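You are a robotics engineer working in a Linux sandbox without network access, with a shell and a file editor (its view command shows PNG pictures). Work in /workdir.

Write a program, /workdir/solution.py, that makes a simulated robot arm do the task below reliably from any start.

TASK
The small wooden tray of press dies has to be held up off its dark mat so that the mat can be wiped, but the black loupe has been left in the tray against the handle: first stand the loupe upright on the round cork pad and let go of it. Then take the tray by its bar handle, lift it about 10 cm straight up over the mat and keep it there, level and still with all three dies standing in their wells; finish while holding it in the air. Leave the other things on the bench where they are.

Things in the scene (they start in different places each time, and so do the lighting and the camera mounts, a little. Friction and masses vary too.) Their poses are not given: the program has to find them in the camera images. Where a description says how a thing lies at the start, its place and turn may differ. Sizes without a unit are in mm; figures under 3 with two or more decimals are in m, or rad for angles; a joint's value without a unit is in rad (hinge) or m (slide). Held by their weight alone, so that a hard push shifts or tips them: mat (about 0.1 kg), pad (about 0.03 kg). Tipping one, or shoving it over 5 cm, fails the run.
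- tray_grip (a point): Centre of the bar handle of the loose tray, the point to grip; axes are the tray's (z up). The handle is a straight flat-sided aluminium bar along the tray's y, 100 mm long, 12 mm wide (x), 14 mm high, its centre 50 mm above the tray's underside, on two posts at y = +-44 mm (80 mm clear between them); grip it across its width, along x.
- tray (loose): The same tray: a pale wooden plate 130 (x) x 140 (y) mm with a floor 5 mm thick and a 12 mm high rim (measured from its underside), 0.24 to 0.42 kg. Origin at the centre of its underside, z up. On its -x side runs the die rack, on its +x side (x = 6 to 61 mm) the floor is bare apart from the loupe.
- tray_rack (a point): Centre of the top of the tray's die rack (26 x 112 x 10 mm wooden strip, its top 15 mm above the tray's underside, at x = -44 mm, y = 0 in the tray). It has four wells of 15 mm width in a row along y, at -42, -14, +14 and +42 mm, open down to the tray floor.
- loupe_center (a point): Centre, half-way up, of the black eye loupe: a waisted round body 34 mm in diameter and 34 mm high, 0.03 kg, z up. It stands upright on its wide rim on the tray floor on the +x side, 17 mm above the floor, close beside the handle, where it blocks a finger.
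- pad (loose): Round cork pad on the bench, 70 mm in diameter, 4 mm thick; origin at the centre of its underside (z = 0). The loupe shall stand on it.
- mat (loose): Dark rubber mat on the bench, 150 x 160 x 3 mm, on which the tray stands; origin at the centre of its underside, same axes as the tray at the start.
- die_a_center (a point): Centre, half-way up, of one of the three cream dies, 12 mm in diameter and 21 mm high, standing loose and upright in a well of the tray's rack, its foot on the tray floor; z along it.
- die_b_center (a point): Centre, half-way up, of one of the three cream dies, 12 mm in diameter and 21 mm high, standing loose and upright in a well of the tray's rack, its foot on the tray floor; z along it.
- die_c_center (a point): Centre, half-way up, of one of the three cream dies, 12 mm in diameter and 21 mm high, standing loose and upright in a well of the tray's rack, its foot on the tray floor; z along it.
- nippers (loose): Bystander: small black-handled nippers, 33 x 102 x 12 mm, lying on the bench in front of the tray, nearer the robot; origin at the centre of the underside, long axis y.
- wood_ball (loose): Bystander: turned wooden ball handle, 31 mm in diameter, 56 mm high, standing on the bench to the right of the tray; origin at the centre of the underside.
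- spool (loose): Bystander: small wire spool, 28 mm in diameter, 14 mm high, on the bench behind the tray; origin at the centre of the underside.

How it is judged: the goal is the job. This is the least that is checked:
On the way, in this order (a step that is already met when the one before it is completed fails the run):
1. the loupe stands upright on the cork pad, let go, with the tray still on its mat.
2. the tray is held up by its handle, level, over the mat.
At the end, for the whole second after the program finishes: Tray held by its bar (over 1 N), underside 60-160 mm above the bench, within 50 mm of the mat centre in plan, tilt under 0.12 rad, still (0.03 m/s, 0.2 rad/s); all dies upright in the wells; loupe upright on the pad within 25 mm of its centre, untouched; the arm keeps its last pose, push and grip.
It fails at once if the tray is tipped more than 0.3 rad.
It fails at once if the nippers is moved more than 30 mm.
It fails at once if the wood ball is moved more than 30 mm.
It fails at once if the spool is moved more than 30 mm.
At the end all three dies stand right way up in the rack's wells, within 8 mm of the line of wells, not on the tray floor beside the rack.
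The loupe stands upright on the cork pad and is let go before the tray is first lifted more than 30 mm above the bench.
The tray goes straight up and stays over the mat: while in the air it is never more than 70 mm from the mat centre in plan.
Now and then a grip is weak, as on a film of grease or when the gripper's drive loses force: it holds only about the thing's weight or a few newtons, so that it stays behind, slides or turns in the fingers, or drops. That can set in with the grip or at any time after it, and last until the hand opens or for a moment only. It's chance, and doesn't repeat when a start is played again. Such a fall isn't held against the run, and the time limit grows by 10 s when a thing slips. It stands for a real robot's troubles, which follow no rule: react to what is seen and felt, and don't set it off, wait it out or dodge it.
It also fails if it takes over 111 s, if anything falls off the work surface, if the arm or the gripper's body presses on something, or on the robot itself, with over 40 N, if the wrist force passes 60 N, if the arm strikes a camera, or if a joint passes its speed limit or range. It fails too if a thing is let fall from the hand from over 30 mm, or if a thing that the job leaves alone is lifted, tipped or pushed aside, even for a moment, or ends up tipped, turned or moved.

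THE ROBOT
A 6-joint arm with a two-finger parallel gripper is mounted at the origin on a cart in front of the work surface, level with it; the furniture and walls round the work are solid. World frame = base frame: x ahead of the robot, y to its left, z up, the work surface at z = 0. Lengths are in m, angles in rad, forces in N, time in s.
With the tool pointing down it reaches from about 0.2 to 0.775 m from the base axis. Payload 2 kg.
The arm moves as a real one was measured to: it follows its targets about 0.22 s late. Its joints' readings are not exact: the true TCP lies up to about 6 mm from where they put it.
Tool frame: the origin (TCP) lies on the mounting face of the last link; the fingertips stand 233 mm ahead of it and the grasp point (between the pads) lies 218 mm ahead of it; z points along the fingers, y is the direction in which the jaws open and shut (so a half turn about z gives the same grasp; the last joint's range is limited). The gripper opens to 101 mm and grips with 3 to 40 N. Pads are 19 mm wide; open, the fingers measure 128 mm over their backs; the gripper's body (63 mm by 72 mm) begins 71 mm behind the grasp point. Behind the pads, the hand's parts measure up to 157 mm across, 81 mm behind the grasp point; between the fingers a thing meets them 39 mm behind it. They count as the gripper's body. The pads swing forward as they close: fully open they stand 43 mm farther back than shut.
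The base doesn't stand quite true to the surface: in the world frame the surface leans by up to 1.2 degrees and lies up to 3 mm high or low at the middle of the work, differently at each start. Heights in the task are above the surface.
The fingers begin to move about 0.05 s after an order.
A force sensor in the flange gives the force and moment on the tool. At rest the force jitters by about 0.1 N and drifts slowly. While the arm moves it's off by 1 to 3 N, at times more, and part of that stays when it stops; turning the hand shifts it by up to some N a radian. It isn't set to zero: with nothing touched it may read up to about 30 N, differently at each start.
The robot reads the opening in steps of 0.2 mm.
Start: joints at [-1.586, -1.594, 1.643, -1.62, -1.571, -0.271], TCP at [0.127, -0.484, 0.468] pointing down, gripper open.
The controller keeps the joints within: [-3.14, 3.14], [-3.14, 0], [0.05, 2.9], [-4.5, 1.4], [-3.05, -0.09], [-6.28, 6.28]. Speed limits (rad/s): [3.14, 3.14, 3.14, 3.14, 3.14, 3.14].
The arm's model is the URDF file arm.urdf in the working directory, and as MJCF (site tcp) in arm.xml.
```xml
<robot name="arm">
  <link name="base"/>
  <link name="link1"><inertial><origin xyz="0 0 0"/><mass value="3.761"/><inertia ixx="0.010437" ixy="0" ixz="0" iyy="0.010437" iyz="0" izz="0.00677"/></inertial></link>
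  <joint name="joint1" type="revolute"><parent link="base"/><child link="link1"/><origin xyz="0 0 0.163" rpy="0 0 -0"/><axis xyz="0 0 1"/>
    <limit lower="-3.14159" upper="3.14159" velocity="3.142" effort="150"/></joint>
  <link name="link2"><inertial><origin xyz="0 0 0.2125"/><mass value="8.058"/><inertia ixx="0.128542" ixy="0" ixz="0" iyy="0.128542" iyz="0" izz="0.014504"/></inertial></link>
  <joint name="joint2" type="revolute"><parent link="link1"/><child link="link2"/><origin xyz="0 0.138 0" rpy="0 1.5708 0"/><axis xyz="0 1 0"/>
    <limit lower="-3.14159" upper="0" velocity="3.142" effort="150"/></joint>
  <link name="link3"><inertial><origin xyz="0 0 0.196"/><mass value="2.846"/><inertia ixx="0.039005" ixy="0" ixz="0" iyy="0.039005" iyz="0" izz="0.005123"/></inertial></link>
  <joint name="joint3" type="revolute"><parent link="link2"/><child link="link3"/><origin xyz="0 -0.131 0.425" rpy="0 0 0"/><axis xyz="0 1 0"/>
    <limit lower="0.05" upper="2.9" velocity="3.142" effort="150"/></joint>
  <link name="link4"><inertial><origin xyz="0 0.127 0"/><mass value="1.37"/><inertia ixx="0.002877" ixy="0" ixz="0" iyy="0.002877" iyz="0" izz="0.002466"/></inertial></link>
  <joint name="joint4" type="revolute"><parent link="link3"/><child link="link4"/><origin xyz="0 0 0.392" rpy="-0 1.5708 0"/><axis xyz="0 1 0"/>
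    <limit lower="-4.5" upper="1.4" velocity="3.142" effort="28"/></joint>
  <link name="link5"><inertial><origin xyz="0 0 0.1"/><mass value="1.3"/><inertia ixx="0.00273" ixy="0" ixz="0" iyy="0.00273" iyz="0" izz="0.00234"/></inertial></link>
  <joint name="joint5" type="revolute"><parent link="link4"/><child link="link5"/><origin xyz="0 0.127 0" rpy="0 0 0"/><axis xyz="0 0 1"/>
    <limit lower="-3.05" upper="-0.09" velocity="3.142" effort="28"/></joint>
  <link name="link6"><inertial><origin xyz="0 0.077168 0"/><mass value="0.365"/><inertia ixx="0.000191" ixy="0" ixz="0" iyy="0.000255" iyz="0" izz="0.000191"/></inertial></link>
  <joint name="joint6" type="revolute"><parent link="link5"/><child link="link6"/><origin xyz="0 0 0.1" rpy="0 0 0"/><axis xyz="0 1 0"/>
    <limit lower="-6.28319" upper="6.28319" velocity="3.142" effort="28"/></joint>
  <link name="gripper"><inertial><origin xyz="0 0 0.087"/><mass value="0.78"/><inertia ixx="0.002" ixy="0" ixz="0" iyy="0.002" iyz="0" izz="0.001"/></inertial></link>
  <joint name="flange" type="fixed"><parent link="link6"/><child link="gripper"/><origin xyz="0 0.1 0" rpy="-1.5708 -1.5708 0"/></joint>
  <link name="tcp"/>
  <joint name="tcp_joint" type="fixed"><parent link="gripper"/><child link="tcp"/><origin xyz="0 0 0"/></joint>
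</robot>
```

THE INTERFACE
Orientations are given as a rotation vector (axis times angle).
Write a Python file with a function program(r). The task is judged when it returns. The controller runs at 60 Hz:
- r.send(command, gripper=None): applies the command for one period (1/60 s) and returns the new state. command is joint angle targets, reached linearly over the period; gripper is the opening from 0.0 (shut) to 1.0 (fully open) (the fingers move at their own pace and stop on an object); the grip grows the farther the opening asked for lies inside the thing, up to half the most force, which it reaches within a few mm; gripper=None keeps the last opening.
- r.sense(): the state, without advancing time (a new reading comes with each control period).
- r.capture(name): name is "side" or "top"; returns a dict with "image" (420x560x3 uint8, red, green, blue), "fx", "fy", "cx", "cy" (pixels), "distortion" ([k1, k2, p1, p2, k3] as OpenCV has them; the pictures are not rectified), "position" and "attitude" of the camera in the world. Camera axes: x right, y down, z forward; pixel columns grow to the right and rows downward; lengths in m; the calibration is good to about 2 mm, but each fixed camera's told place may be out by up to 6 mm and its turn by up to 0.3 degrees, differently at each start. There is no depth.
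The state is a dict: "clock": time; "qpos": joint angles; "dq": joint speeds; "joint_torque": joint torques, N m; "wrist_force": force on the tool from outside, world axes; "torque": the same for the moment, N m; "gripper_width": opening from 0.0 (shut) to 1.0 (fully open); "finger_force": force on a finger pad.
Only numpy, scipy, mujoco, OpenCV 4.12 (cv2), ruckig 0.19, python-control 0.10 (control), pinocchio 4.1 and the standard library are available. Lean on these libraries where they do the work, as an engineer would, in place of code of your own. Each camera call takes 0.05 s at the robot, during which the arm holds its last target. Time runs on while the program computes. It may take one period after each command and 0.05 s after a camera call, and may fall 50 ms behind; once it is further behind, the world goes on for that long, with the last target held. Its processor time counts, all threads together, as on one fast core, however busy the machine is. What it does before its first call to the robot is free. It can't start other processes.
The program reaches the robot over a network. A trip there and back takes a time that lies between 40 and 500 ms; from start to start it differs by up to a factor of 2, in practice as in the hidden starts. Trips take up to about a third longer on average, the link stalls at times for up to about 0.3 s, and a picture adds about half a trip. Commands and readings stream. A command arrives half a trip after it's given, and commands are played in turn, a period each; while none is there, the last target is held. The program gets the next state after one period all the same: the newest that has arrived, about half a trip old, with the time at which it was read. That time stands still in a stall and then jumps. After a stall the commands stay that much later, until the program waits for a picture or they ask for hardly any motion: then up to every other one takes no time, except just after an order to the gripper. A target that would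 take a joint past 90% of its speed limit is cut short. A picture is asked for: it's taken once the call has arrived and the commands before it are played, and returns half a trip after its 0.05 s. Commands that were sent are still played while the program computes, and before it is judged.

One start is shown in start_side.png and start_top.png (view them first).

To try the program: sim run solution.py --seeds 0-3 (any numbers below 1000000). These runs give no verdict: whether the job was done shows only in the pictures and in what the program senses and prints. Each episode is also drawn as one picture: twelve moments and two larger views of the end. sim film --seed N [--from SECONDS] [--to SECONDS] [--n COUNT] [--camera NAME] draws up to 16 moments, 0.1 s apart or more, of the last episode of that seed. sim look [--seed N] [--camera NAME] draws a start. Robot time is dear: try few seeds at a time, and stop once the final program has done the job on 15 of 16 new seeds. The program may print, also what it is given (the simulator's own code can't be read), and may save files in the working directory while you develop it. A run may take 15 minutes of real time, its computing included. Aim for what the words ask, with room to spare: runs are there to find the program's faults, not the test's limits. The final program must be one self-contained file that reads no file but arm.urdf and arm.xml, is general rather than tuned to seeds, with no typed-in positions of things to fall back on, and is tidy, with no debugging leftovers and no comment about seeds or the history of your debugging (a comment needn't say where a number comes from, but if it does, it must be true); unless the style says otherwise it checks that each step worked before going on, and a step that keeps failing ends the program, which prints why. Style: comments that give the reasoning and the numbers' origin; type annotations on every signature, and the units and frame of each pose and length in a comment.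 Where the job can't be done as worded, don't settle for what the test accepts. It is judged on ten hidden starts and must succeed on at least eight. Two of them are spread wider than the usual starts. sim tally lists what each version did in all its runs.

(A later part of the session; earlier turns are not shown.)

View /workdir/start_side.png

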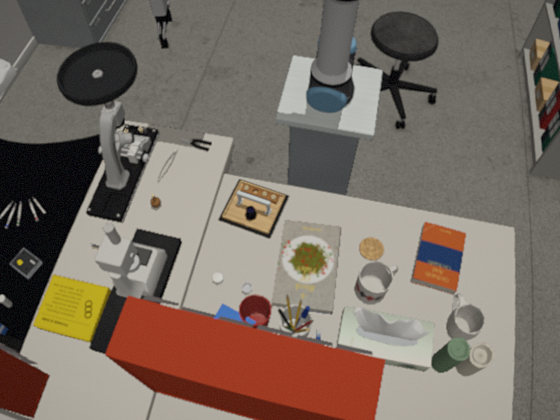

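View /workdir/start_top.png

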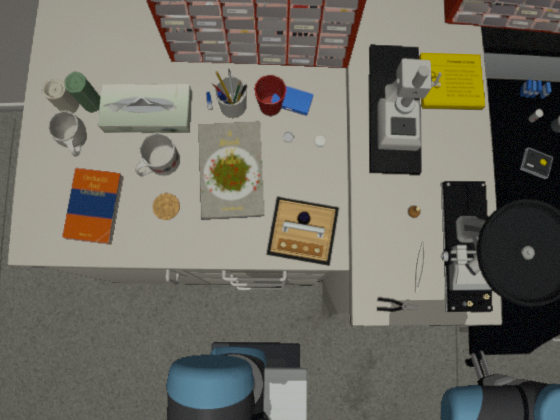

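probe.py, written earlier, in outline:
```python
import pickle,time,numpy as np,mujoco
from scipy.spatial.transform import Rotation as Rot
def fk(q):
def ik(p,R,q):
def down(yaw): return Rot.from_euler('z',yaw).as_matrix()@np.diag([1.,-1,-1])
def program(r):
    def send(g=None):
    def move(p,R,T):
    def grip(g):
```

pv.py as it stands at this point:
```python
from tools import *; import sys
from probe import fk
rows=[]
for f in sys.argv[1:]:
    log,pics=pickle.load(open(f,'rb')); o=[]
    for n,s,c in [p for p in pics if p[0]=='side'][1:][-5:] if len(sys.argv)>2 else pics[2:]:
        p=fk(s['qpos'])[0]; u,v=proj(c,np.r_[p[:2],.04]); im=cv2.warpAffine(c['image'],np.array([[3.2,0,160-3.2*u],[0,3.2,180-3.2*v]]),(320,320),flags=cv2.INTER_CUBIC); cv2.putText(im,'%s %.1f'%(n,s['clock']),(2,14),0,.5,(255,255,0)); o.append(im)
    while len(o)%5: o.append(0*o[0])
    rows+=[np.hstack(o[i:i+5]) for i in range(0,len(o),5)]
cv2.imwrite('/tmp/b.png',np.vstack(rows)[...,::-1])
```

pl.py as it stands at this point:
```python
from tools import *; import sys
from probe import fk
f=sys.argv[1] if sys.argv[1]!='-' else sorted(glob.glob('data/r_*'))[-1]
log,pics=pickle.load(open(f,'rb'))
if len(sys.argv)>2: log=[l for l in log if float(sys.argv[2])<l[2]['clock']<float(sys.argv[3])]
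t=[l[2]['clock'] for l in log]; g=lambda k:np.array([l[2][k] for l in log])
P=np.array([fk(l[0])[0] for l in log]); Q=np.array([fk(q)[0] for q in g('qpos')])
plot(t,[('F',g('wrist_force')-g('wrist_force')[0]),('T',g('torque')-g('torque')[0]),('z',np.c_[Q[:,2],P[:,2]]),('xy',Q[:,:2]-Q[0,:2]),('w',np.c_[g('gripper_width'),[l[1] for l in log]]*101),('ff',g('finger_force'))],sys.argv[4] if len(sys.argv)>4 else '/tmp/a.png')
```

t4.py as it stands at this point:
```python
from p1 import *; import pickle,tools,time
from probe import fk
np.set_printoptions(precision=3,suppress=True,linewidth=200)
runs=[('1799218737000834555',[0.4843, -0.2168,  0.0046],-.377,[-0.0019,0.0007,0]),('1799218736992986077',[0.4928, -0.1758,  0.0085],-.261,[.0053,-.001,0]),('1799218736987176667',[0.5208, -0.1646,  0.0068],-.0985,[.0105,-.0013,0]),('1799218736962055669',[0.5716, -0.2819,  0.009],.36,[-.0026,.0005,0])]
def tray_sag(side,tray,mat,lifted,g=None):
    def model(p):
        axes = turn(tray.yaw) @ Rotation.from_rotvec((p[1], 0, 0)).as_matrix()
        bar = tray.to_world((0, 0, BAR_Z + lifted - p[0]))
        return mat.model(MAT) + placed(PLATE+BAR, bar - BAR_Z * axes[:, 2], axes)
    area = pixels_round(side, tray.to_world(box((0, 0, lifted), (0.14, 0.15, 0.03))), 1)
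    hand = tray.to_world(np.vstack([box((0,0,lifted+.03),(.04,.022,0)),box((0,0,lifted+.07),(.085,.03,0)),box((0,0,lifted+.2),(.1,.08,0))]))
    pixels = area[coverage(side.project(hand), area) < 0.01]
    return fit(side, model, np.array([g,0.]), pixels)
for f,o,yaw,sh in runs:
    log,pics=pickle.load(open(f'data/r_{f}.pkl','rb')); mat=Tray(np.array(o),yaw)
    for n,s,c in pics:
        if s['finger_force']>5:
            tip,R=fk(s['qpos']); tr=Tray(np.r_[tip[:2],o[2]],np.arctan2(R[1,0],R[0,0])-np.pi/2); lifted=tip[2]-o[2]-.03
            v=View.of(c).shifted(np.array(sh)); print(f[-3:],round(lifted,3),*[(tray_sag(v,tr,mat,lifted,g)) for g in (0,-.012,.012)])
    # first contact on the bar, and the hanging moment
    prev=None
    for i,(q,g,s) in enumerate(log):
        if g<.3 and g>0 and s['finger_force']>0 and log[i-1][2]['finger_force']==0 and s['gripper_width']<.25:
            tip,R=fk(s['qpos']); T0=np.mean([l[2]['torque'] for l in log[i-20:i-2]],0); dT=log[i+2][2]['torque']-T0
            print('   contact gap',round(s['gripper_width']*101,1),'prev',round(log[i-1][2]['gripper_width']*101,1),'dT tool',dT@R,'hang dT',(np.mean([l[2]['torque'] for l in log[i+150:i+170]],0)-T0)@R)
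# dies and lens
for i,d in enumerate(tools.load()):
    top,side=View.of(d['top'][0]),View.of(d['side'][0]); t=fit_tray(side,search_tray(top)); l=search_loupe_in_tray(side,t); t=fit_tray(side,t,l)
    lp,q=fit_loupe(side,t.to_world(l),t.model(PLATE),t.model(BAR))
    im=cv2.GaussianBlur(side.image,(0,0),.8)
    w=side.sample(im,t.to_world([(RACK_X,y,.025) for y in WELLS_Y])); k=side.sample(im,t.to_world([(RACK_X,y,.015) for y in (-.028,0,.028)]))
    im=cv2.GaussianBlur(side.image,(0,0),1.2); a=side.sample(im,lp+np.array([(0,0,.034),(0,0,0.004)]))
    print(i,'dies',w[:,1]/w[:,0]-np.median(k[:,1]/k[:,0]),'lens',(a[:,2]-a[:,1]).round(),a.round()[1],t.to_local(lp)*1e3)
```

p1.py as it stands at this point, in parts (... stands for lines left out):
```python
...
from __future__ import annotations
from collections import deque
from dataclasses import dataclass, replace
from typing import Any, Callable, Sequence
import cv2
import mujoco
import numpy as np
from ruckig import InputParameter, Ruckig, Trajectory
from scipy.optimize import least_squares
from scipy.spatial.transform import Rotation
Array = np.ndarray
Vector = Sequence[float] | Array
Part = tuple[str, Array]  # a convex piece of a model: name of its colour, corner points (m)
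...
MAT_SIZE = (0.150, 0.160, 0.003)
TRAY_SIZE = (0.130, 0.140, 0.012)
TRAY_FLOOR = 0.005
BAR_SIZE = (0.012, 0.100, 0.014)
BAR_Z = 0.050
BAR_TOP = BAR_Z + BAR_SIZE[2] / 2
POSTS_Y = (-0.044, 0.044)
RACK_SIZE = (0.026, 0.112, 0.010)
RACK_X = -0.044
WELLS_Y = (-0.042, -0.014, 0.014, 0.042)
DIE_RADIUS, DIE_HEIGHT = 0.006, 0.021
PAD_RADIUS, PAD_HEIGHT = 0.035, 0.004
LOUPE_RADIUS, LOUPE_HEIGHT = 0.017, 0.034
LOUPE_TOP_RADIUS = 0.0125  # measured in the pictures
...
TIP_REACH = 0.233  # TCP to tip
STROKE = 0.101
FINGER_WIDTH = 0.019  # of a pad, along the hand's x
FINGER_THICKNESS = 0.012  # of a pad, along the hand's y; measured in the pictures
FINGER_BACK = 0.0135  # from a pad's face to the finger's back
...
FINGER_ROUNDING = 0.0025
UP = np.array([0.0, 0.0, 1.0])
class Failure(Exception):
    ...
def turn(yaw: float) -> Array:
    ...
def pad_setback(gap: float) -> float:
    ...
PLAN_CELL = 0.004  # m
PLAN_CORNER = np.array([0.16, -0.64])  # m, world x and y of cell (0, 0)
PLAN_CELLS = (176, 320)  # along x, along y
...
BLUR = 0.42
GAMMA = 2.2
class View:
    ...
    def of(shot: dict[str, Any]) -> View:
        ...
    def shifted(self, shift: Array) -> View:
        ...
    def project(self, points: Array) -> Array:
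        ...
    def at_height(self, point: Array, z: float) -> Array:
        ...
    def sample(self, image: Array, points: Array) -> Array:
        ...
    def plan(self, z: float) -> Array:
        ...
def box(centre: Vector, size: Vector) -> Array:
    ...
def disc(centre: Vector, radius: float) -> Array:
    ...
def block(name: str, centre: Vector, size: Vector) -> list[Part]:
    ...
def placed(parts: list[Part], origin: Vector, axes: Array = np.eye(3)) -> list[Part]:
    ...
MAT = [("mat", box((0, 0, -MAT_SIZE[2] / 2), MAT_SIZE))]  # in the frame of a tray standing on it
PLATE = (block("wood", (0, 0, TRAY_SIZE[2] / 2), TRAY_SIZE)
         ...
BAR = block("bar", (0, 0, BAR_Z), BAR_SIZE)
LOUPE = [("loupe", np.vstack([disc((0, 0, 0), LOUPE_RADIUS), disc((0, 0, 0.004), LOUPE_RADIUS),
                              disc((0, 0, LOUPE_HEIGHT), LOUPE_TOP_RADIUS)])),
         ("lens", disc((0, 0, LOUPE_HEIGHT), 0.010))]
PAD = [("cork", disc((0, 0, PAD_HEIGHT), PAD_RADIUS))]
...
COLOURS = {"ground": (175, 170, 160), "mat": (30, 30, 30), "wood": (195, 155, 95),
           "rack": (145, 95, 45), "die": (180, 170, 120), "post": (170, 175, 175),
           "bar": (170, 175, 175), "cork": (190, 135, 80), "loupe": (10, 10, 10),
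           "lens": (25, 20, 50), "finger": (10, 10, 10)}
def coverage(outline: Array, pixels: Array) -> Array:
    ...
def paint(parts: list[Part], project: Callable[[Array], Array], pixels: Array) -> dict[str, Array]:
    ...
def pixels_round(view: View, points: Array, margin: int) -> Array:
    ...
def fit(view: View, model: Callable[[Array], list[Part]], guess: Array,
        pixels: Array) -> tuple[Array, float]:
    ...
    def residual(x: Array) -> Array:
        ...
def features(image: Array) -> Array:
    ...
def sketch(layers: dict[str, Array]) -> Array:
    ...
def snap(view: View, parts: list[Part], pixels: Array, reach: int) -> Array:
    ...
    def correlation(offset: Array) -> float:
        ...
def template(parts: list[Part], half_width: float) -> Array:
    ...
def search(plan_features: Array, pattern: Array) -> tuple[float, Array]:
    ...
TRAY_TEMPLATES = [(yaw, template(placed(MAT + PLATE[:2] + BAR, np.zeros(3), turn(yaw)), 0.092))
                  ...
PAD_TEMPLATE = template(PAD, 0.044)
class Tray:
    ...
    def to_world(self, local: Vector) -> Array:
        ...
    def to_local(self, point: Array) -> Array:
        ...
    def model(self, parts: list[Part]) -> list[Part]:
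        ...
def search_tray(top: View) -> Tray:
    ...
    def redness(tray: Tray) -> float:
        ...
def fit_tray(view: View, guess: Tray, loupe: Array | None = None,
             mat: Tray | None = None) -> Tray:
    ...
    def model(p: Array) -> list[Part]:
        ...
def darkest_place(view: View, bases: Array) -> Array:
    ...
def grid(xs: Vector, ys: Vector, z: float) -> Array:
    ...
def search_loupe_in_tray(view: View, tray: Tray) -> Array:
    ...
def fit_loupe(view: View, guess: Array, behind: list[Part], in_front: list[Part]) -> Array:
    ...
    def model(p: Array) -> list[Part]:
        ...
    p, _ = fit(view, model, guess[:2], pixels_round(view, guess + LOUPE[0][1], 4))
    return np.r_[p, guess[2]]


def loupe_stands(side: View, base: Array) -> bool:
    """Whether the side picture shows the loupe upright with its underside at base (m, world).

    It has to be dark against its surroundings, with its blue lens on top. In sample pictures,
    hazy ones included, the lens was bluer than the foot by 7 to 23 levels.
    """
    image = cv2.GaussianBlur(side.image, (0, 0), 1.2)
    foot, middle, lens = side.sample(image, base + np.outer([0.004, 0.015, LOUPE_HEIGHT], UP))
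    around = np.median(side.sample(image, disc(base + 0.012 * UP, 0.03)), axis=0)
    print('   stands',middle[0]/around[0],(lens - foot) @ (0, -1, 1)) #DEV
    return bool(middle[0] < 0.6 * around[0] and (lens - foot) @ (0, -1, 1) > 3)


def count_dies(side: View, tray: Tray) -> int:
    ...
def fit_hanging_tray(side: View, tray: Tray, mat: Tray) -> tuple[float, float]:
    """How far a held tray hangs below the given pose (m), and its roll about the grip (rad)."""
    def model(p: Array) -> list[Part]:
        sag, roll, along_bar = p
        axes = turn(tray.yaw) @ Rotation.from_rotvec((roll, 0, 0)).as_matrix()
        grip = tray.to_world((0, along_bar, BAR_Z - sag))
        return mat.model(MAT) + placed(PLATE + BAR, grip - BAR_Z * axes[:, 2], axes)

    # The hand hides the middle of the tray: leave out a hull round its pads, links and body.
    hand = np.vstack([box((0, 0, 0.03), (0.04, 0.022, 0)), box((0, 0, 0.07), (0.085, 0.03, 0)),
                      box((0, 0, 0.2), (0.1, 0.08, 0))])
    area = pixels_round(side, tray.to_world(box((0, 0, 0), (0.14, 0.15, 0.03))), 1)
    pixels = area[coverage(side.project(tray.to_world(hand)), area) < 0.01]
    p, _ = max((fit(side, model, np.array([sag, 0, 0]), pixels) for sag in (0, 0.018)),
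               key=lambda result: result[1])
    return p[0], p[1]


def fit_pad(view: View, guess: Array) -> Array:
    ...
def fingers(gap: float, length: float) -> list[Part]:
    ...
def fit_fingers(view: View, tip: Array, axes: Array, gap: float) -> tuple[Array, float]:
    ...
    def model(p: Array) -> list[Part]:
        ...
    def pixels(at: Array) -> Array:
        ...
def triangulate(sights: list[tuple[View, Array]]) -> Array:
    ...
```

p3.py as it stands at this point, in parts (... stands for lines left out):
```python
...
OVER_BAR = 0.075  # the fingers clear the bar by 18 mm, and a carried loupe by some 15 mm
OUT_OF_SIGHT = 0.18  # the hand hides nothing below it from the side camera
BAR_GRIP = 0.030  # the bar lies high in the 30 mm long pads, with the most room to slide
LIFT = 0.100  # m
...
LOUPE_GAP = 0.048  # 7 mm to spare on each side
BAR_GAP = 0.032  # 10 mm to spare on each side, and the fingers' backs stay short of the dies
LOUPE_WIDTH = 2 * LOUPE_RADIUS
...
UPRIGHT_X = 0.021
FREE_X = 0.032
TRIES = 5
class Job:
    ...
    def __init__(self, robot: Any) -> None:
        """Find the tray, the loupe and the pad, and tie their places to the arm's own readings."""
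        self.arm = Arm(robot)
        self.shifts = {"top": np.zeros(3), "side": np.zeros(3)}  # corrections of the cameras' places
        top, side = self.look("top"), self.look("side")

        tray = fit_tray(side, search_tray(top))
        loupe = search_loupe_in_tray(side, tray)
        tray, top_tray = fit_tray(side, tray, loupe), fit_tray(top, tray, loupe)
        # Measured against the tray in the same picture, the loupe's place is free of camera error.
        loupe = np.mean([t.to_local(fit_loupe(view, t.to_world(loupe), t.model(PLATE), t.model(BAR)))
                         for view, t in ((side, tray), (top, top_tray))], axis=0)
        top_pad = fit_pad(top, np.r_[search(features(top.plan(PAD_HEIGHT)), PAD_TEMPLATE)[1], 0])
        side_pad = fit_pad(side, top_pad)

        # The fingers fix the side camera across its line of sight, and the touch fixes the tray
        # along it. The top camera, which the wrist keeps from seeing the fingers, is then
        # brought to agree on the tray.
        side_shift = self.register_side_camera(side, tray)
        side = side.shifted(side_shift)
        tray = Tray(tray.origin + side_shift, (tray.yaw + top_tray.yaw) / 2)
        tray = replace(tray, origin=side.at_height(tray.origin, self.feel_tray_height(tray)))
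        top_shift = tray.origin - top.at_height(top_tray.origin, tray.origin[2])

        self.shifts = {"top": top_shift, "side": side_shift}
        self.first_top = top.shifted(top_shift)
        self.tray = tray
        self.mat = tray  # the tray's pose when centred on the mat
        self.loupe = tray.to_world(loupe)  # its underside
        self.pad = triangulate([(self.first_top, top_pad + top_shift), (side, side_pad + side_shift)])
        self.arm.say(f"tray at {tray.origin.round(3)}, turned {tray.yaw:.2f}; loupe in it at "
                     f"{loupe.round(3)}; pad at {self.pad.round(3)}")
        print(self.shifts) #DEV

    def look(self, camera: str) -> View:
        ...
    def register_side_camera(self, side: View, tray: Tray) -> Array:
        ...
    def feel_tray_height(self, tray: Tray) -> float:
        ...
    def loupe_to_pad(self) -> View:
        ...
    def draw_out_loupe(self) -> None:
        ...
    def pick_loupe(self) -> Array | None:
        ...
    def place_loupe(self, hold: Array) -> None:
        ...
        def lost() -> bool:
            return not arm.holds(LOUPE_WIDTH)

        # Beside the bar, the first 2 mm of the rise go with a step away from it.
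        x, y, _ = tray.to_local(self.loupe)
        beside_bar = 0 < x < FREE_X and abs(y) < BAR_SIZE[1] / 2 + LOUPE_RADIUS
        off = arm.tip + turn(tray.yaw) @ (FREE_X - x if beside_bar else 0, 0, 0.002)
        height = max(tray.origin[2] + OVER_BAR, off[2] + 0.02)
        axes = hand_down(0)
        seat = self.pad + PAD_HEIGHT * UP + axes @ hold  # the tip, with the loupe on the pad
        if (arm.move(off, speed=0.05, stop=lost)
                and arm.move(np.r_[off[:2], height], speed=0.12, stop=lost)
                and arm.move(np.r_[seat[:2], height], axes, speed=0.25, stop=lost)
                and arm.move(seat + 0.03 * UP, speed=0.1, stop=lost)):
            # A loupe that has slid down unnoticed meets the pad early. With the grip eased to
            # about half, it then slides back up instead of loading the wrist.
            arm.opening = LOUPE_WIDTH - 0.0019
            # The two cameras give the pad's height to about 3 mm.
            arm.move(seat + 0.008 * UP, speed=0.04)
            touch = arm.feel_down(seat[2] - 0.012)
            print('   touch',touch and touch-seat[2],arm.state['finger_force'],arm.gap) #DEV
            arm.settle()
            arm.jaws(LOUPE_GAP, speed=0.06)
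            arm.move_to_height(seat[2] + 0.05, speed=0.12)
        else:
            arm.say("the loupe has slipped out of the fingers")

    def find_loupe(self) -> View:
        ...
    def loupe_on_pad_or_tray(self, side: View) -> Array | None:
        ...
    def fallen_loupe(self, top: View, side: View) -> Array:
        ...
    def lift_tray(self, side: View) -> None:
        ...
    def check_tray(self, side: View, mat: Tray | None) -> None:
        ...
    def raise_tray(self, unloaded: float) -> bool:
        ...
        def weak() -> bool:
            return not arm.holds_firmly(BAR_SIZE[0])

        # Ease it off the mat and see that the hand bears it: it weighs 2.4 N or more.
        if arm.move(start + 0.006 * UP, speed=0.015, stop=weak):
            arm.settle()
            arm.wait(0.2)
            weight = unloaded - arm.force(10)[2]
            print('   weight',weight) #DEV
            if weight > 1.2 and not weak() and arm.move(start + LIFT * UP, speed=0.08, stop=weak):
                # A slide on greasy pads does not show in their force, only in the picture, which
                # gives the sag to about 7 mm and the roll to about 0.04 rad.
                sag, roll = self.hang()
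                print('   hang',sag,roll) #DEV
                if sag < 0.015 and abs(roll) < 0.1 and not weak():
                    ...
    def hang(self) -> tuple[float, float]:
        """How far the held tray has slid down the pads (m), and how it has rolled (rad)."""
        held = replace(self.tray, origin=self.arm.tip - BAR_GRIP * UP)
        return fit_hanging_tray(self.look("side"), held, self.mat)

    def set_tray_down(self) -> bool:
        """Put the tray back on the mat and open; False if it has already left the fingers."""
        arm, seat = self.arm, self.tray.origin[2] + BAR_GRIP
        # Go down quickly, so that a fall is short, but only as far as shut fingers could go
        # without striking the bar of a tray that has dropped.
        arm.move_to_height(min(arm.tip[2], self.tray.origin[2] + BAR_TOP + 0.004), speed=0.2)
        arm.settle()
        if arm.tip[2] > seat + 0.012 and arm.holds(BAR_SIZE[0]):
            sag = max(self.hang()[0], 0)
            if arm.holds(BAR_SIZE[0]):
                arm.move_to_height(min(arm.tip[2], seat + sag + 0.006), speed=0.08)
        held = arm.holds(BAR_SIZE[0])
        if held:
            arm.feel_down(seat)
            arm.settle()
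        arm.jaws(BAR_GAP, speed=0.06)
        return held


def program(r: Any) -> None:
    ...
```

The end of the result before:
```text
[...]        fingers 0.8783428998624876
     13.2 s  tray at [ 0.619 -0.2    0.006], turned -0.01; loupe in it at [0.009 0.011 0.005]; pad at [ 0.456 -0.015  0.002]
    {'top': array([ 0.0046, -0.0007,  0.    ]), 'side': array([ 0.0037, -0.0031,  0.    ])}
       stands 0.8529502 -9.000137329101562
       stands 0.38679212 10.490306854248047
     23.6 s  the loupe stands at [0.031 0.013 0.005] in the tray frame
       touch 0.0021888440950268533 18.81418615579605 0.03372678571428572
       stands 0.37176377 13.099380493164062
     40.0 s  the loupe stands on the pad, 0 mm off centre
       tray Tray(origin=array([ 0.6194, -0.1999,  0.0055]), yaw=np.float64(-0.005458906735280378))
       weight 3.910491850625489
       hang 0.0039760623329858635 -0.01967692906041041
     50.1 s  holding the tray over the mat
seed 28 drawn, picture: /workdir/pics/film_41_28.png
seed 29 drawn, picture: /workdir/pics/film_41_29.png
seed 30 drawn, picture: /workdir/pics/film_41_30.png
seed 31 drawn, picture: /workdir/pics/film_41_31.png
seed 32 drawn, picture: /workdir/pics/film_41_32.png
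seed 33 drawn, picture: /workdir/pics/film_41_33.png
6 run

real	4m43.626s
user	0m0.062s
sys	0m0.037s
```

```bash
cd /workdir; cat > t5.py <<'E'
import pickle,glob,sys,numpy as np
from probe import fk
np.set_printoptions(precision=3,suppress=True,linewidth=200)
for f in sorted(glob.glob('data/r_*'))[-int(sys.argv[1]):]:
    log,pics=pickle.load(open(f,'rb')); print(f)
    for i,(q,g,s) in enumerate(log):
        if i>20 and g>0 and s['finger_force']>0 and log[i-1][2]['finger_force']==0:
            tip,R=fk(s['qpos']); T0=np.mean([l[2]['torque'] for l in log[i-20:i-2]],0); dT=log[i][2]['torque']-T0
            j=i
            while j<len(log)-1 and log[j][2]['finger_force']>0: j+=1
            ff=[l[2]['finger_force'] for l in log[i+25:j-8]] or [0]
            print('   t %.1f contact gap %.1f'%(s['clock'],s['gripper_width']*101),'dT',dT@R,'min ff %.1f'%min(ff),'for %.1f s'%(log[j][2]['clock']-s['clock']), 'end dT',(np.mean([l[2]['torque'] for l in log[-10:]],0)-T0)@R if j==len(log)-1 else '')
E
python t5.py 6; python pv.py data/r_1799219493152378328.pkl data/r_1799219383990650752.pkl data/r_1799219384463743706.pkl data/r_1799219499273783969.pkl; python pl.py data/r_1799219493152378328.pkl 17 45
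```

View /tmp/b.png

View /tmp/a.png

```text
data/r_1799219383990650752.pkl
   t 19.3 contact gap 37.7 dT [-0.008  0.005  0.007] min ff 17.8 for 2.5 s end dT 
   t 31.3 contact gap 38.5 dT [-0.     0.004 -0.006] min ff 17.8 for 10.3 s end dT 
   t 52.2 contact gap 14.4 dT [ 1.051  0.174 -0.02 ] min ff 17.0 for 5.2 s end dT [-0.064 -0.034  0.009]
data/r_1799219384011657188.pkl
   t 17.5 contact gap 37.0 dT [-0.057 -0.006 -0.001] min ff 0.0 for 0.0 s end dT 
   t 17.6 contact gap 34.4 dT [ 0.091 -0.093  0.003] min ff 18.0 for 10.0 s end dT 
   t 37.0 contact gap 15.7 dT [ 0.126  0.012 -0.007] min ff 16.9 for 4.5 s end dT [-0.07   0.019 -0.007]
data/r_1799219384182936702.pkl
   t 19.3 contact gap 39.2 dT [-0.071 -0.013  0.003] min ff 0.0 for 0.0 s end dT 
   t 19.4 contact gap 37.2 dT [-0.094  0.005  0.005] min ff 17.9 for 9.0 s end dT 
   t 38.5 contact gap 12.1 dT [ 0.829  0.06  -0.041] min ff 17.1 for 5.2 s end dT [-0.033  0.008  0.006]
data/r_1799219384463743706.pkl
   t 17.5 contact gap 40.5 dT [-0.047  0.007 -0.005] min ff 17.5 for 9.0 s end dT 
   t 36.3 contact gap 12.6 dT [-0.066 -0.009 -0.006] min ff 17.1 for 4.8 s end dT [-0.058 -0.023 -0.003]
data/r_1799219493152378328.pkl
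   t 17.9 contact gap 39.0 dT [-0.09  -0.002 -0.009] min ff 0.0 for 0.0 s end dT 
   t 18.0 contact gap 34.4 dT [ 0.186 -0.1    0.005] min ff 17.8 for 11.0 s end dT 
   t 39.3 contact gap 12.6 dT [ 1.55   0.16  -0.009] min ff 16.8 for 4.8 s end dT [-0.045 -0.01  -0.007]
data/r_1799219499273783969.pkl
   t 17.6 contact gap 38.5 dT [-0.158 -0.035 -0.004] min ff 17.9 for 2.3 s end dT 
   t 28.3 contact gap 39.7 dT [ 0.012  0.025 -0.005] min ff 0.0 for 0.1 s end dT 
   t 28.4 contact gap 36.5 dT [-0.102 -0.021 -0.006] min ff 0.0 for 0.0 s end dT 
   t 28.4 contact gap 34.6 dT [-0.082 -0.019  0.001] min ff 17.9 for 8.3 s end dT 
   t 45.7 contact gap 13.2 dT [-1.26   0.024 -0.006] min ff 17.2 for 4.4 s end dT [-0.023 -0.001 -0.   ]
```

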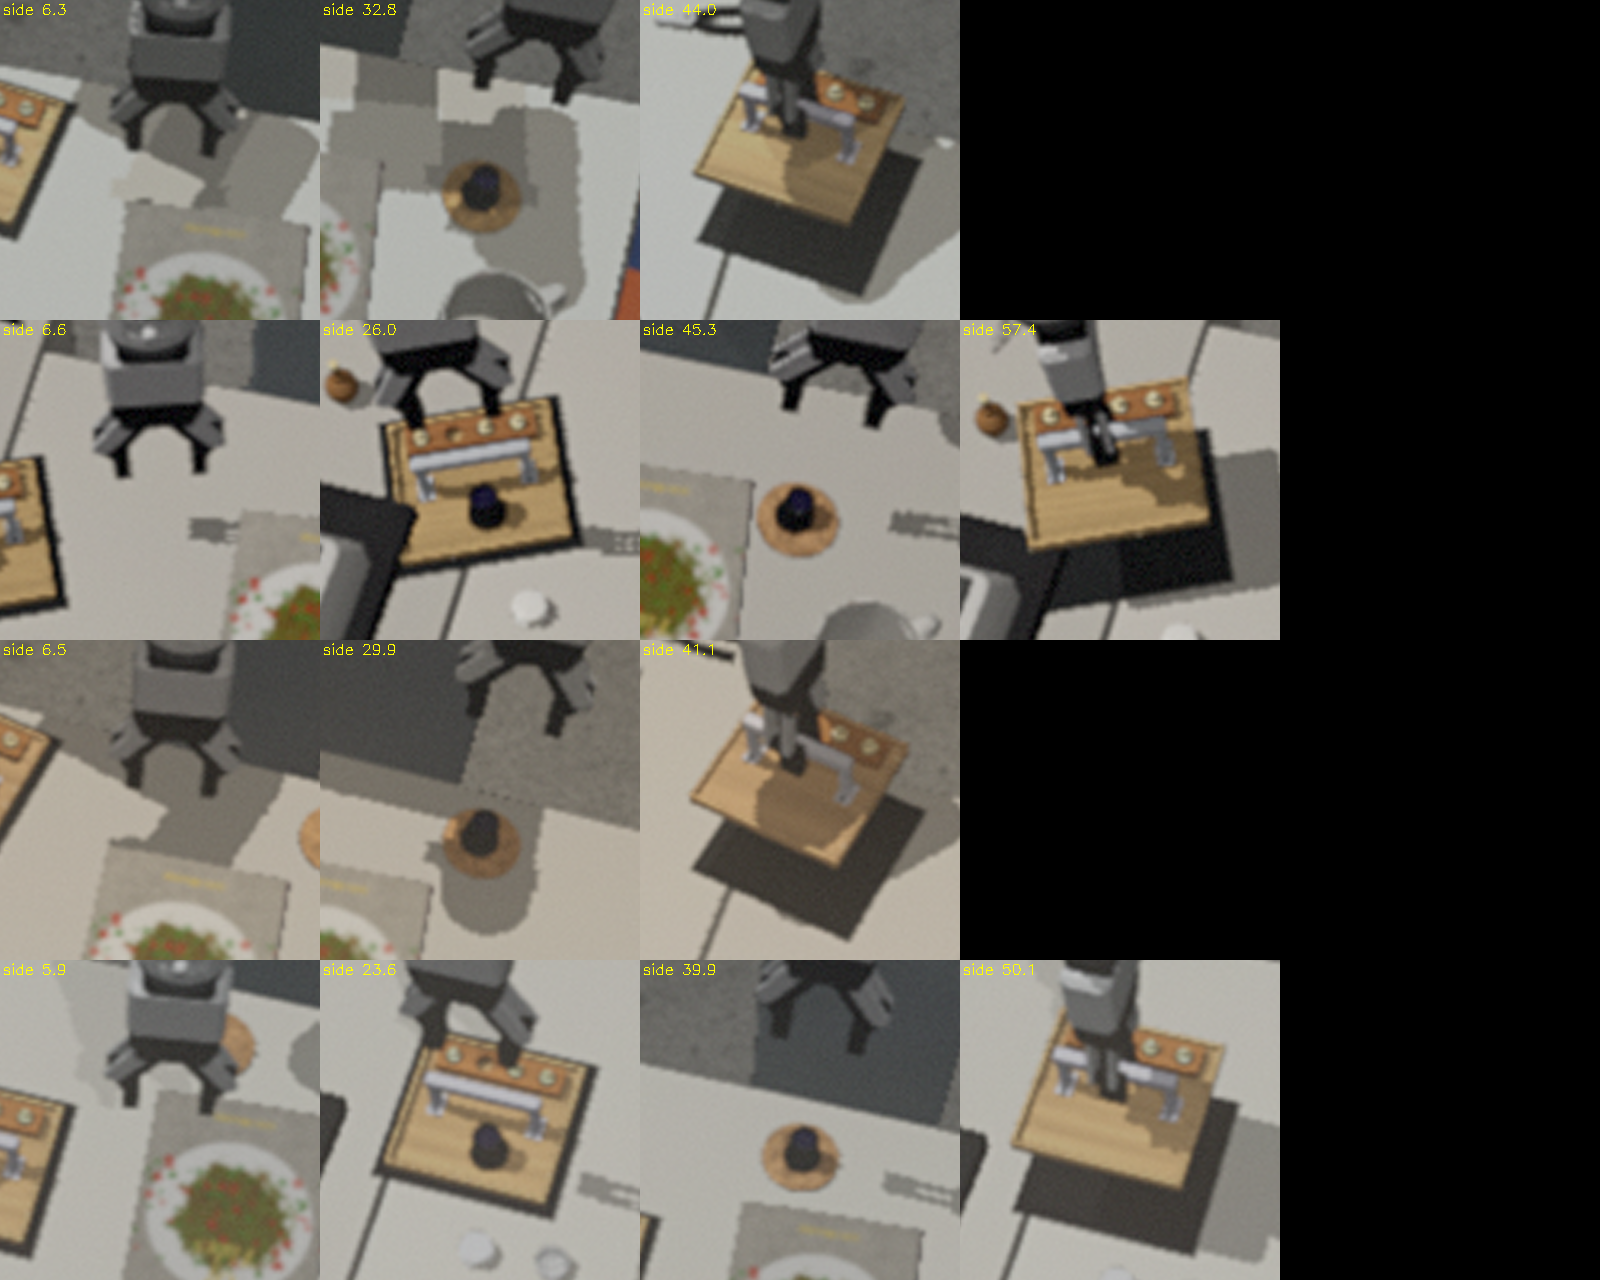

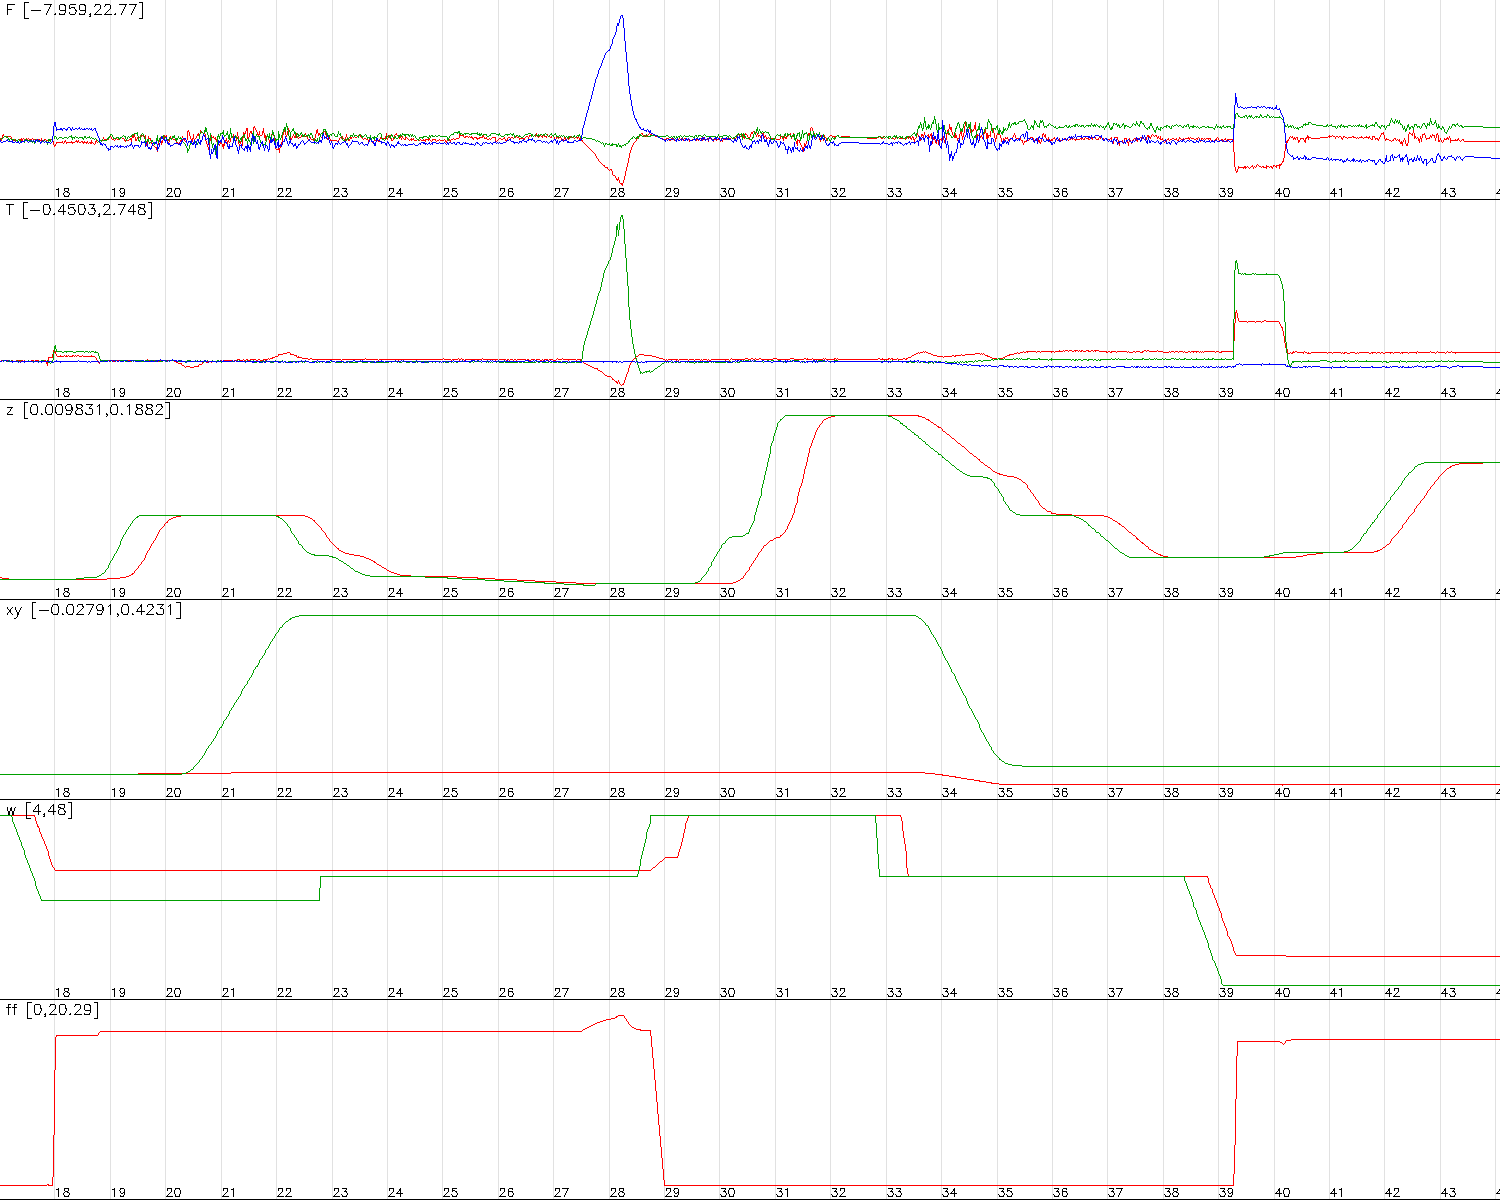

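```bash
cd /workdir; cat > t6.py <<'E'
from p1 import *; import pickle,tools,time
from probe import fk
np.set_printoptions(precision=3,suppress=True,linewidth=200)
runs=[('1799218737000834555',.0046,[-0.003,0.0007]),('1799218736992986077',.0085,[.0042,-.001]),('1799218736987176667',.0068,[.0094,-.0013]),('1799218736962055669',.009,[-.0037,.0005]),
('1799219384182936702',.0099,[.0016,-.0062]),('1799219384463743706',.0103,[.0007,-.0061]),('1799219383990650752',.0093,[-.0002,-.0025]),('1799219384011657188',.0076,[.0078,.0021]),('1799219493152378328',.0082,[.0008,-.0067]),('1799219499273783969',.0055,[.0037,-.0031])]
def chroma(v,c): return replace(v,image=(150*v.image/(v.image.mean(2,keepdims=True)+c)).astype(np.float32))
def warm(v,c):
    i=v.image; w=(i[...,0]-i[...,2])/(i[...,0]+i[...,2]+c); g=(i[...,0]-i[...,1])/(i[...,0]+i[...,1]+c)
    return replace(v,image=np.clip(cv2.merge([80+400*w,80+400*g,80+0*w]),0,255))
out=[]
for f,z,sh in runs:
    log,pics=pickle.load(open(f'data/r_{f}.pkl','rb')); n,s,c=[p for p in pics if p[1]['finger_force']>5][-1]
    tip,R=fk(s['qpos']); yaw=np.arctan2(R[1,0],R[0,0])-np.pi/2; mat=Tray(np.r_[tip[:2],z],yaw); tr=Tray(tip-[0,0,.03],yaw)
    v=View.of(c).shifted(np.r_[sh,0]); row=[]
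    for w in (v,chroma(v,10),chroma(v,30),warm(v,20),warm(v,60)):
        row+=fit_hanging_tray(w,tr,mat)
    row+=fit_hanging_tray(chroma(v,10),replace(tr,origin=tr.origin+[0,0,.02]),mat)
    out.append(row); print(np.array(row))
print(np.mean(out,0)); print(np.std(out,0))
E
OMP_NUM_THREADS=1 OPENBLAS_NUM_THREADS=1 python t6.py
```

```text
[ 0.004 -0.04   0.005 -0.036  0.004 -0.029  0.005 -0.03   0.005 -0.03   0.025 -0.033]
[ 0.007  0.029  0.006  0.001  0.005  0.011  0.007 -0.007  0.007 -0.009  0.027  0.003]
[ 0.003  0.01   0.005 -0.008  0.004 -0.002  0.005 -0.01   0.004 -0.013  0.025 -0.004]
[0.006 0.021 0.007 0.002 0.005 0.002 0.007 0.009 0.008 0.005 0.027 0.002]
[0.006 0.032 0.006 0.011 0.003 0.019 0.007 0.009 0.007 0.001 0.026 0.01 ]
[-0.001  0.054  0.005 -0.007  0.005  0.001  0.006 -0.005  0.006 -0.008  0.026 -0.004]
[ 0.01  -0.013  0.008 -0.004  0.007 -0.002  0.007 -0.007  0.007 -0.004  0.028 -0.008]
[ 0.007  0.018  0.006 -0.043  0.005 -0.014  0.005 -0.108  0.005 -0.108  0.027 -0.029]
[0.002 0.078 0.006 0.011 0.006 0.025 0.006 0.014 0.007 0.01  0.026 0.009]
[ 0.004 -0.019  0.006  0.006  0.005  0.003  0.006  0.018  0.006  0.016  0.026  0.007]
[ 0.005  0.017  0.006 -0.007  0.005  0.001  0.006 -0.012  0.006 -0.014  0.026 -0.005]
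[0.003 0.033 0.001 0.018 0.001 0.015 0.001 0.035 0.001 0.034 0.001 0.014]
```

```bash
cd /workdir; python - <<'E'
def sub(f,pairs):
    s=open(f).read()
    for a,b in pairs:
        assert s.count(a)==1,a
        s=s.replace(a,b)
    open(f,'w').write(s)
sub('p1.py',[('''    """How far a held tray hangs below the given pose (m), and its roll about the grip (rad)."""
''','''    """How far a held tray hangs below the given pose (m), and its roll about the grip (rad).

    On firmly held trays this read a sag of 3 to 7 mm and a roll within 0.03 rad.
    """
    # The arm's shadow lies across the tray, so most of the brightness is divided out.
    side = replace(side, image=150 * side.image / (side.image.mean(axis=2, keepdims=True) + 30))

'''),
('''    It has to be dark against its surroundings, with its blue lens on top. In sample pictures,
    hazy ones included, the lens was bluer than the foot by 7 to 23 levels.''','''    It has to be dark against its surroundings, not brown as a shadow on cork or wood is, and
    have its blue lens on top. In sample pictures, hazy and shaded ones included, the lens was
    bluer than the foot by 5 levels or more.'''),
('''    return bool(middle[0] < 0.6 * around[0] and (lens - foot) @ (0, -1, 1) > 3)''','''    black = middle[0] < 0.65 * around[0] and middle[0] - middle[2] < 0.3 * middle[0] + 5
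    return bool(black and (lens - foot) @ (0, -1, 1) > 3)''')])
sub('p3.py',[('''        side_shift = self.register_side_camera(side, tray)
        side = side.shifted(side_shift)
        tray = Tray(tray.origin + side_shift, (tray.yaw + top_tray.yaw) / 2)
        tray = replace(tray, origin=side.at_height(tray.origin, self.feel_tray_height(tray)))
''','''        side_shift = self.register_side_camera(side, tray)
        sight = side.position + side_shift - self.arm.tip
        z = self.feel_tray_height(replace(tray, origin=tray.origin + side_shift))
        # The camera gets the same correction in height, along its line of sight to the fingers.
        side_shift += sight * (z - tray.origin[2]) / sight[2]
        side = side.shifted(side_shift)
        tray = Tray(tray.origin + side_shift, (tray.yaw + top_tray.yaw) / 2)
'''),
('''                and arm.move(seat + 0.03 * UP, speed=0.1, stop=lost)):
            # A loupe that has slid down unnoticed meets the pad early. With the grip eased to
            # about half, it then slides back up instead of loading the wrist.
            arm.opening = LOUPE_WIDTH - 0.0019
            # The two cameras give the pad's height to about 3 mm.
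            arm.move(seat + 0.008 * UP, speed=0.04)
            touch = arm.feel_down(seat[2] - 0.012)
            print('   touch',touch and touch-seat[2],arm.state['finger_force'],arm.gap) #DEV
            arm.settle()
            arm.jaws(LOUPE_GAP, speed=0.06)
            arm.move_to_height(seat[2] + 0.05, speed=0.12)
        else:
            arm.say("the loupe has slipped out of the fingers")
''','''                and arm.move(seat + 0.036 * UP, speed=0.1, stop=lost)):
            # Let the readings catch up: below this, empty fingers would strike a dropped loupe.
            arm.settle()
        if lost():
            arm.say("the loupe has slipped out of the fingers")
            return
        # The two cameras give the pad's height to about 4 mm; the rest is felt.
        arm.move(seat + 0.011 * UP, speed=0.06)
        touch = arm.feel_down(seat[2] - 0.013)
        print('   touch',touch and touch-seat[2],arm.state['finger_force'],arm.gap) #DEV
        if touch is None:
            raise Failure("the loupe did not meet the pad")
        arm.settle()
        arm.jaws(LOUPE_GAP, speed=0.06)
        arm.move_to_height(seat[2] + 0.05, speed=0.12)
'''),
('''                # A slide on greasy pads does not show in their force, only in the picture, which
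                # gives the sag to about 7 mm and the roll to about 0.04 rad.
''','''                # A slide on greasy pads does not show in their force, only in the picture.
'''),("sag < 0.015 and abs(roll) < 0.1 and","sag < 0.018 and abs(roll) < 0.09 and"),
('''        return fit_hanging_tray(self.look("side"), held, self.mat)''','''        sag, roll = fit_hanging_tray(self.look("side"), held, self.mat)
        self.arm.wait(0.05)  # for readings that are newer than the picture
        return sag, roll'''),("seat + sag + 0.006","seat + sag + 0.002")])
E
cat > inject.py <<'E'

# fault injection, development only
_n={'place':0,'raise':0}
_place=Job.place_loupe
def _bad_place(self,hold):
    _n['place']+=1
    if _n['place']==1:
        arm=self.arm; true=self.pad.copy(); k=_n['mode']=0 if self.tray.origin[0]>.52 else 1
        arm.move(arm.tip+turn(self.tray.yaw)@(.002,0,.002),speed=.05); arm.move_to_height(self.tray.origin[2]+OVER_BAR,.12)
        xy=[(.56,.0),(.44,-.07)][k]; z=[.055,.03][k]
        arm.move(np.r_[xy,arm.tip[2]],hand_down(0)); arm.move_to_height(z,.1); arm.settle(); arm.jaws(.045); arm.say('INJECT drop')
    else: _place(self,hold)
Job.place_loupe=_bad_place
_raise=Job.raise_tray
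def _bad_raise(self,u):
    _n['raise']+=1; arm=self.arm
    if _n['raise']==1:
        if _n['mode']==0:
            arm.move_to_height(arm.tip[2]+.08,.08); arm.say('INJECT weak'); return False
        arm.move_to_height(arm.tip[2]+.025,.05); arm.settle(); arm.jaws(.02); arm.move_to_height(arm.tip[2]+.03,.05); arm.jaws(.004); arm.say('INJECT tray drop'); return False
    return _raise(self,u)
Job.raise_tray=_bad_raise
E
cat p1.py p2.py p3.py inject.py devwrap.py > faults.py; time sim run faults.py --seeds 31-32
```

```text
seed 31: ran (76.39 s, 0.91 s of it while the program computed)
  peaks (forces smoothed over 0.04 s; joint_speed as a share of its limit): {'wrist_N': 16.8, 'joint_speed': 0.47}
  printed:
    /workdir/data/r_1799219810540553510.pkl
       fingers 0.8337976975072652
     12.9 s  tray at [ 0.562 -0.321  0.008], turned -0.18; loupe in it at [ 0.029 -0.006  0.005]; pad at [0.484 0.083 0.006]
    {'top': array([-0.0013, -0.0059,  0.    ]), 'side': array([0.0099, 0.0029, 0.0046])}
     22.3 s  INJECT drop
       stands 0.895191 -1.831298828125
       stands 0.5997079 -2.474273681640625
       stands 0.8601078 -18.752960205078125
       stands 0.5978201 -2.1684112548828125
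       stands 0.18397903 17.682945251464844
     30.9 s  the loupe stands at [-0.062  0.318  0.032] in the tray frame
       touch 0.0034499440167647215 18.584363688714802 0.033561458333333336
       stands 0.14417477 20.04200553894043
     54.7 s  the loupe stands on the pad, 5 mm off centre
       tray Tray(origin=array([ 0.5622, -0.321 ,  0.0076]), yaw=np.float64(-0.17750149781014868))
     62.7 s  INJECT weak
       weight 3.286444357521416
       hang 0.004941851287254551 -0.021610845110298205
     74.8 s  holding the tray over the mat
seed 32: ran (76.96 s, 1.07 s of it while the program computed)
  peaks (forces smoothed over 0.04 s; joint_speed as a share of its limit): {'wrist_N': 25.19, 'joint_speed': 0.52}
  printed:
    /workdir/data/r_1799219810378543631.pkl
       fingers 0.8732472723031306
     13.5 s  tray at [ 0.485 -0.21   0.008], turned -0.14; loupe in it at [ 0.031 -0.018  0.005]; pad at [0.518 0.192 0.004]
    {'top': array([ 0.004 , -0.0126,  0.    ]), 'side': array([ 0.0038, -0.0064,  0.0052])}
     23.1 s  INJECT drop
       stands 0.95240676 -2.4676437377929688
       stands 1.0773805 30.707870483398438
       stands 0.9530519 -2.5317153930664062
       stands 1.077861 29.432601928710938
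       stands 0.26026386 16.501567840576172
     31.9 s  the loupe stands at [-0.064  0.131 -0.002] in the tray frame
       touch 0.0030413251748166586 18.668467104434967 0.03372678571428572
       stands 0.43720064 8.79446792602539
     58.3 s  the loupe stands on the pad, 2 mm off centre
       tray Tray(origin=array([ 0.485 , -0.2101,  0.0082]), yaw=np.float64(-0.14023962051118))
     68.8 s  INJECT tray drop
    Stopped: a die is out of its well
seed 31 drawn, picture: /workdir/pics/film_43_31.png
seed 32 drawn, picture: /workdir/pics/film_43_32.png
2 run

real	3m42.882s
user	0m0.055s
sys	0m0.017s
```

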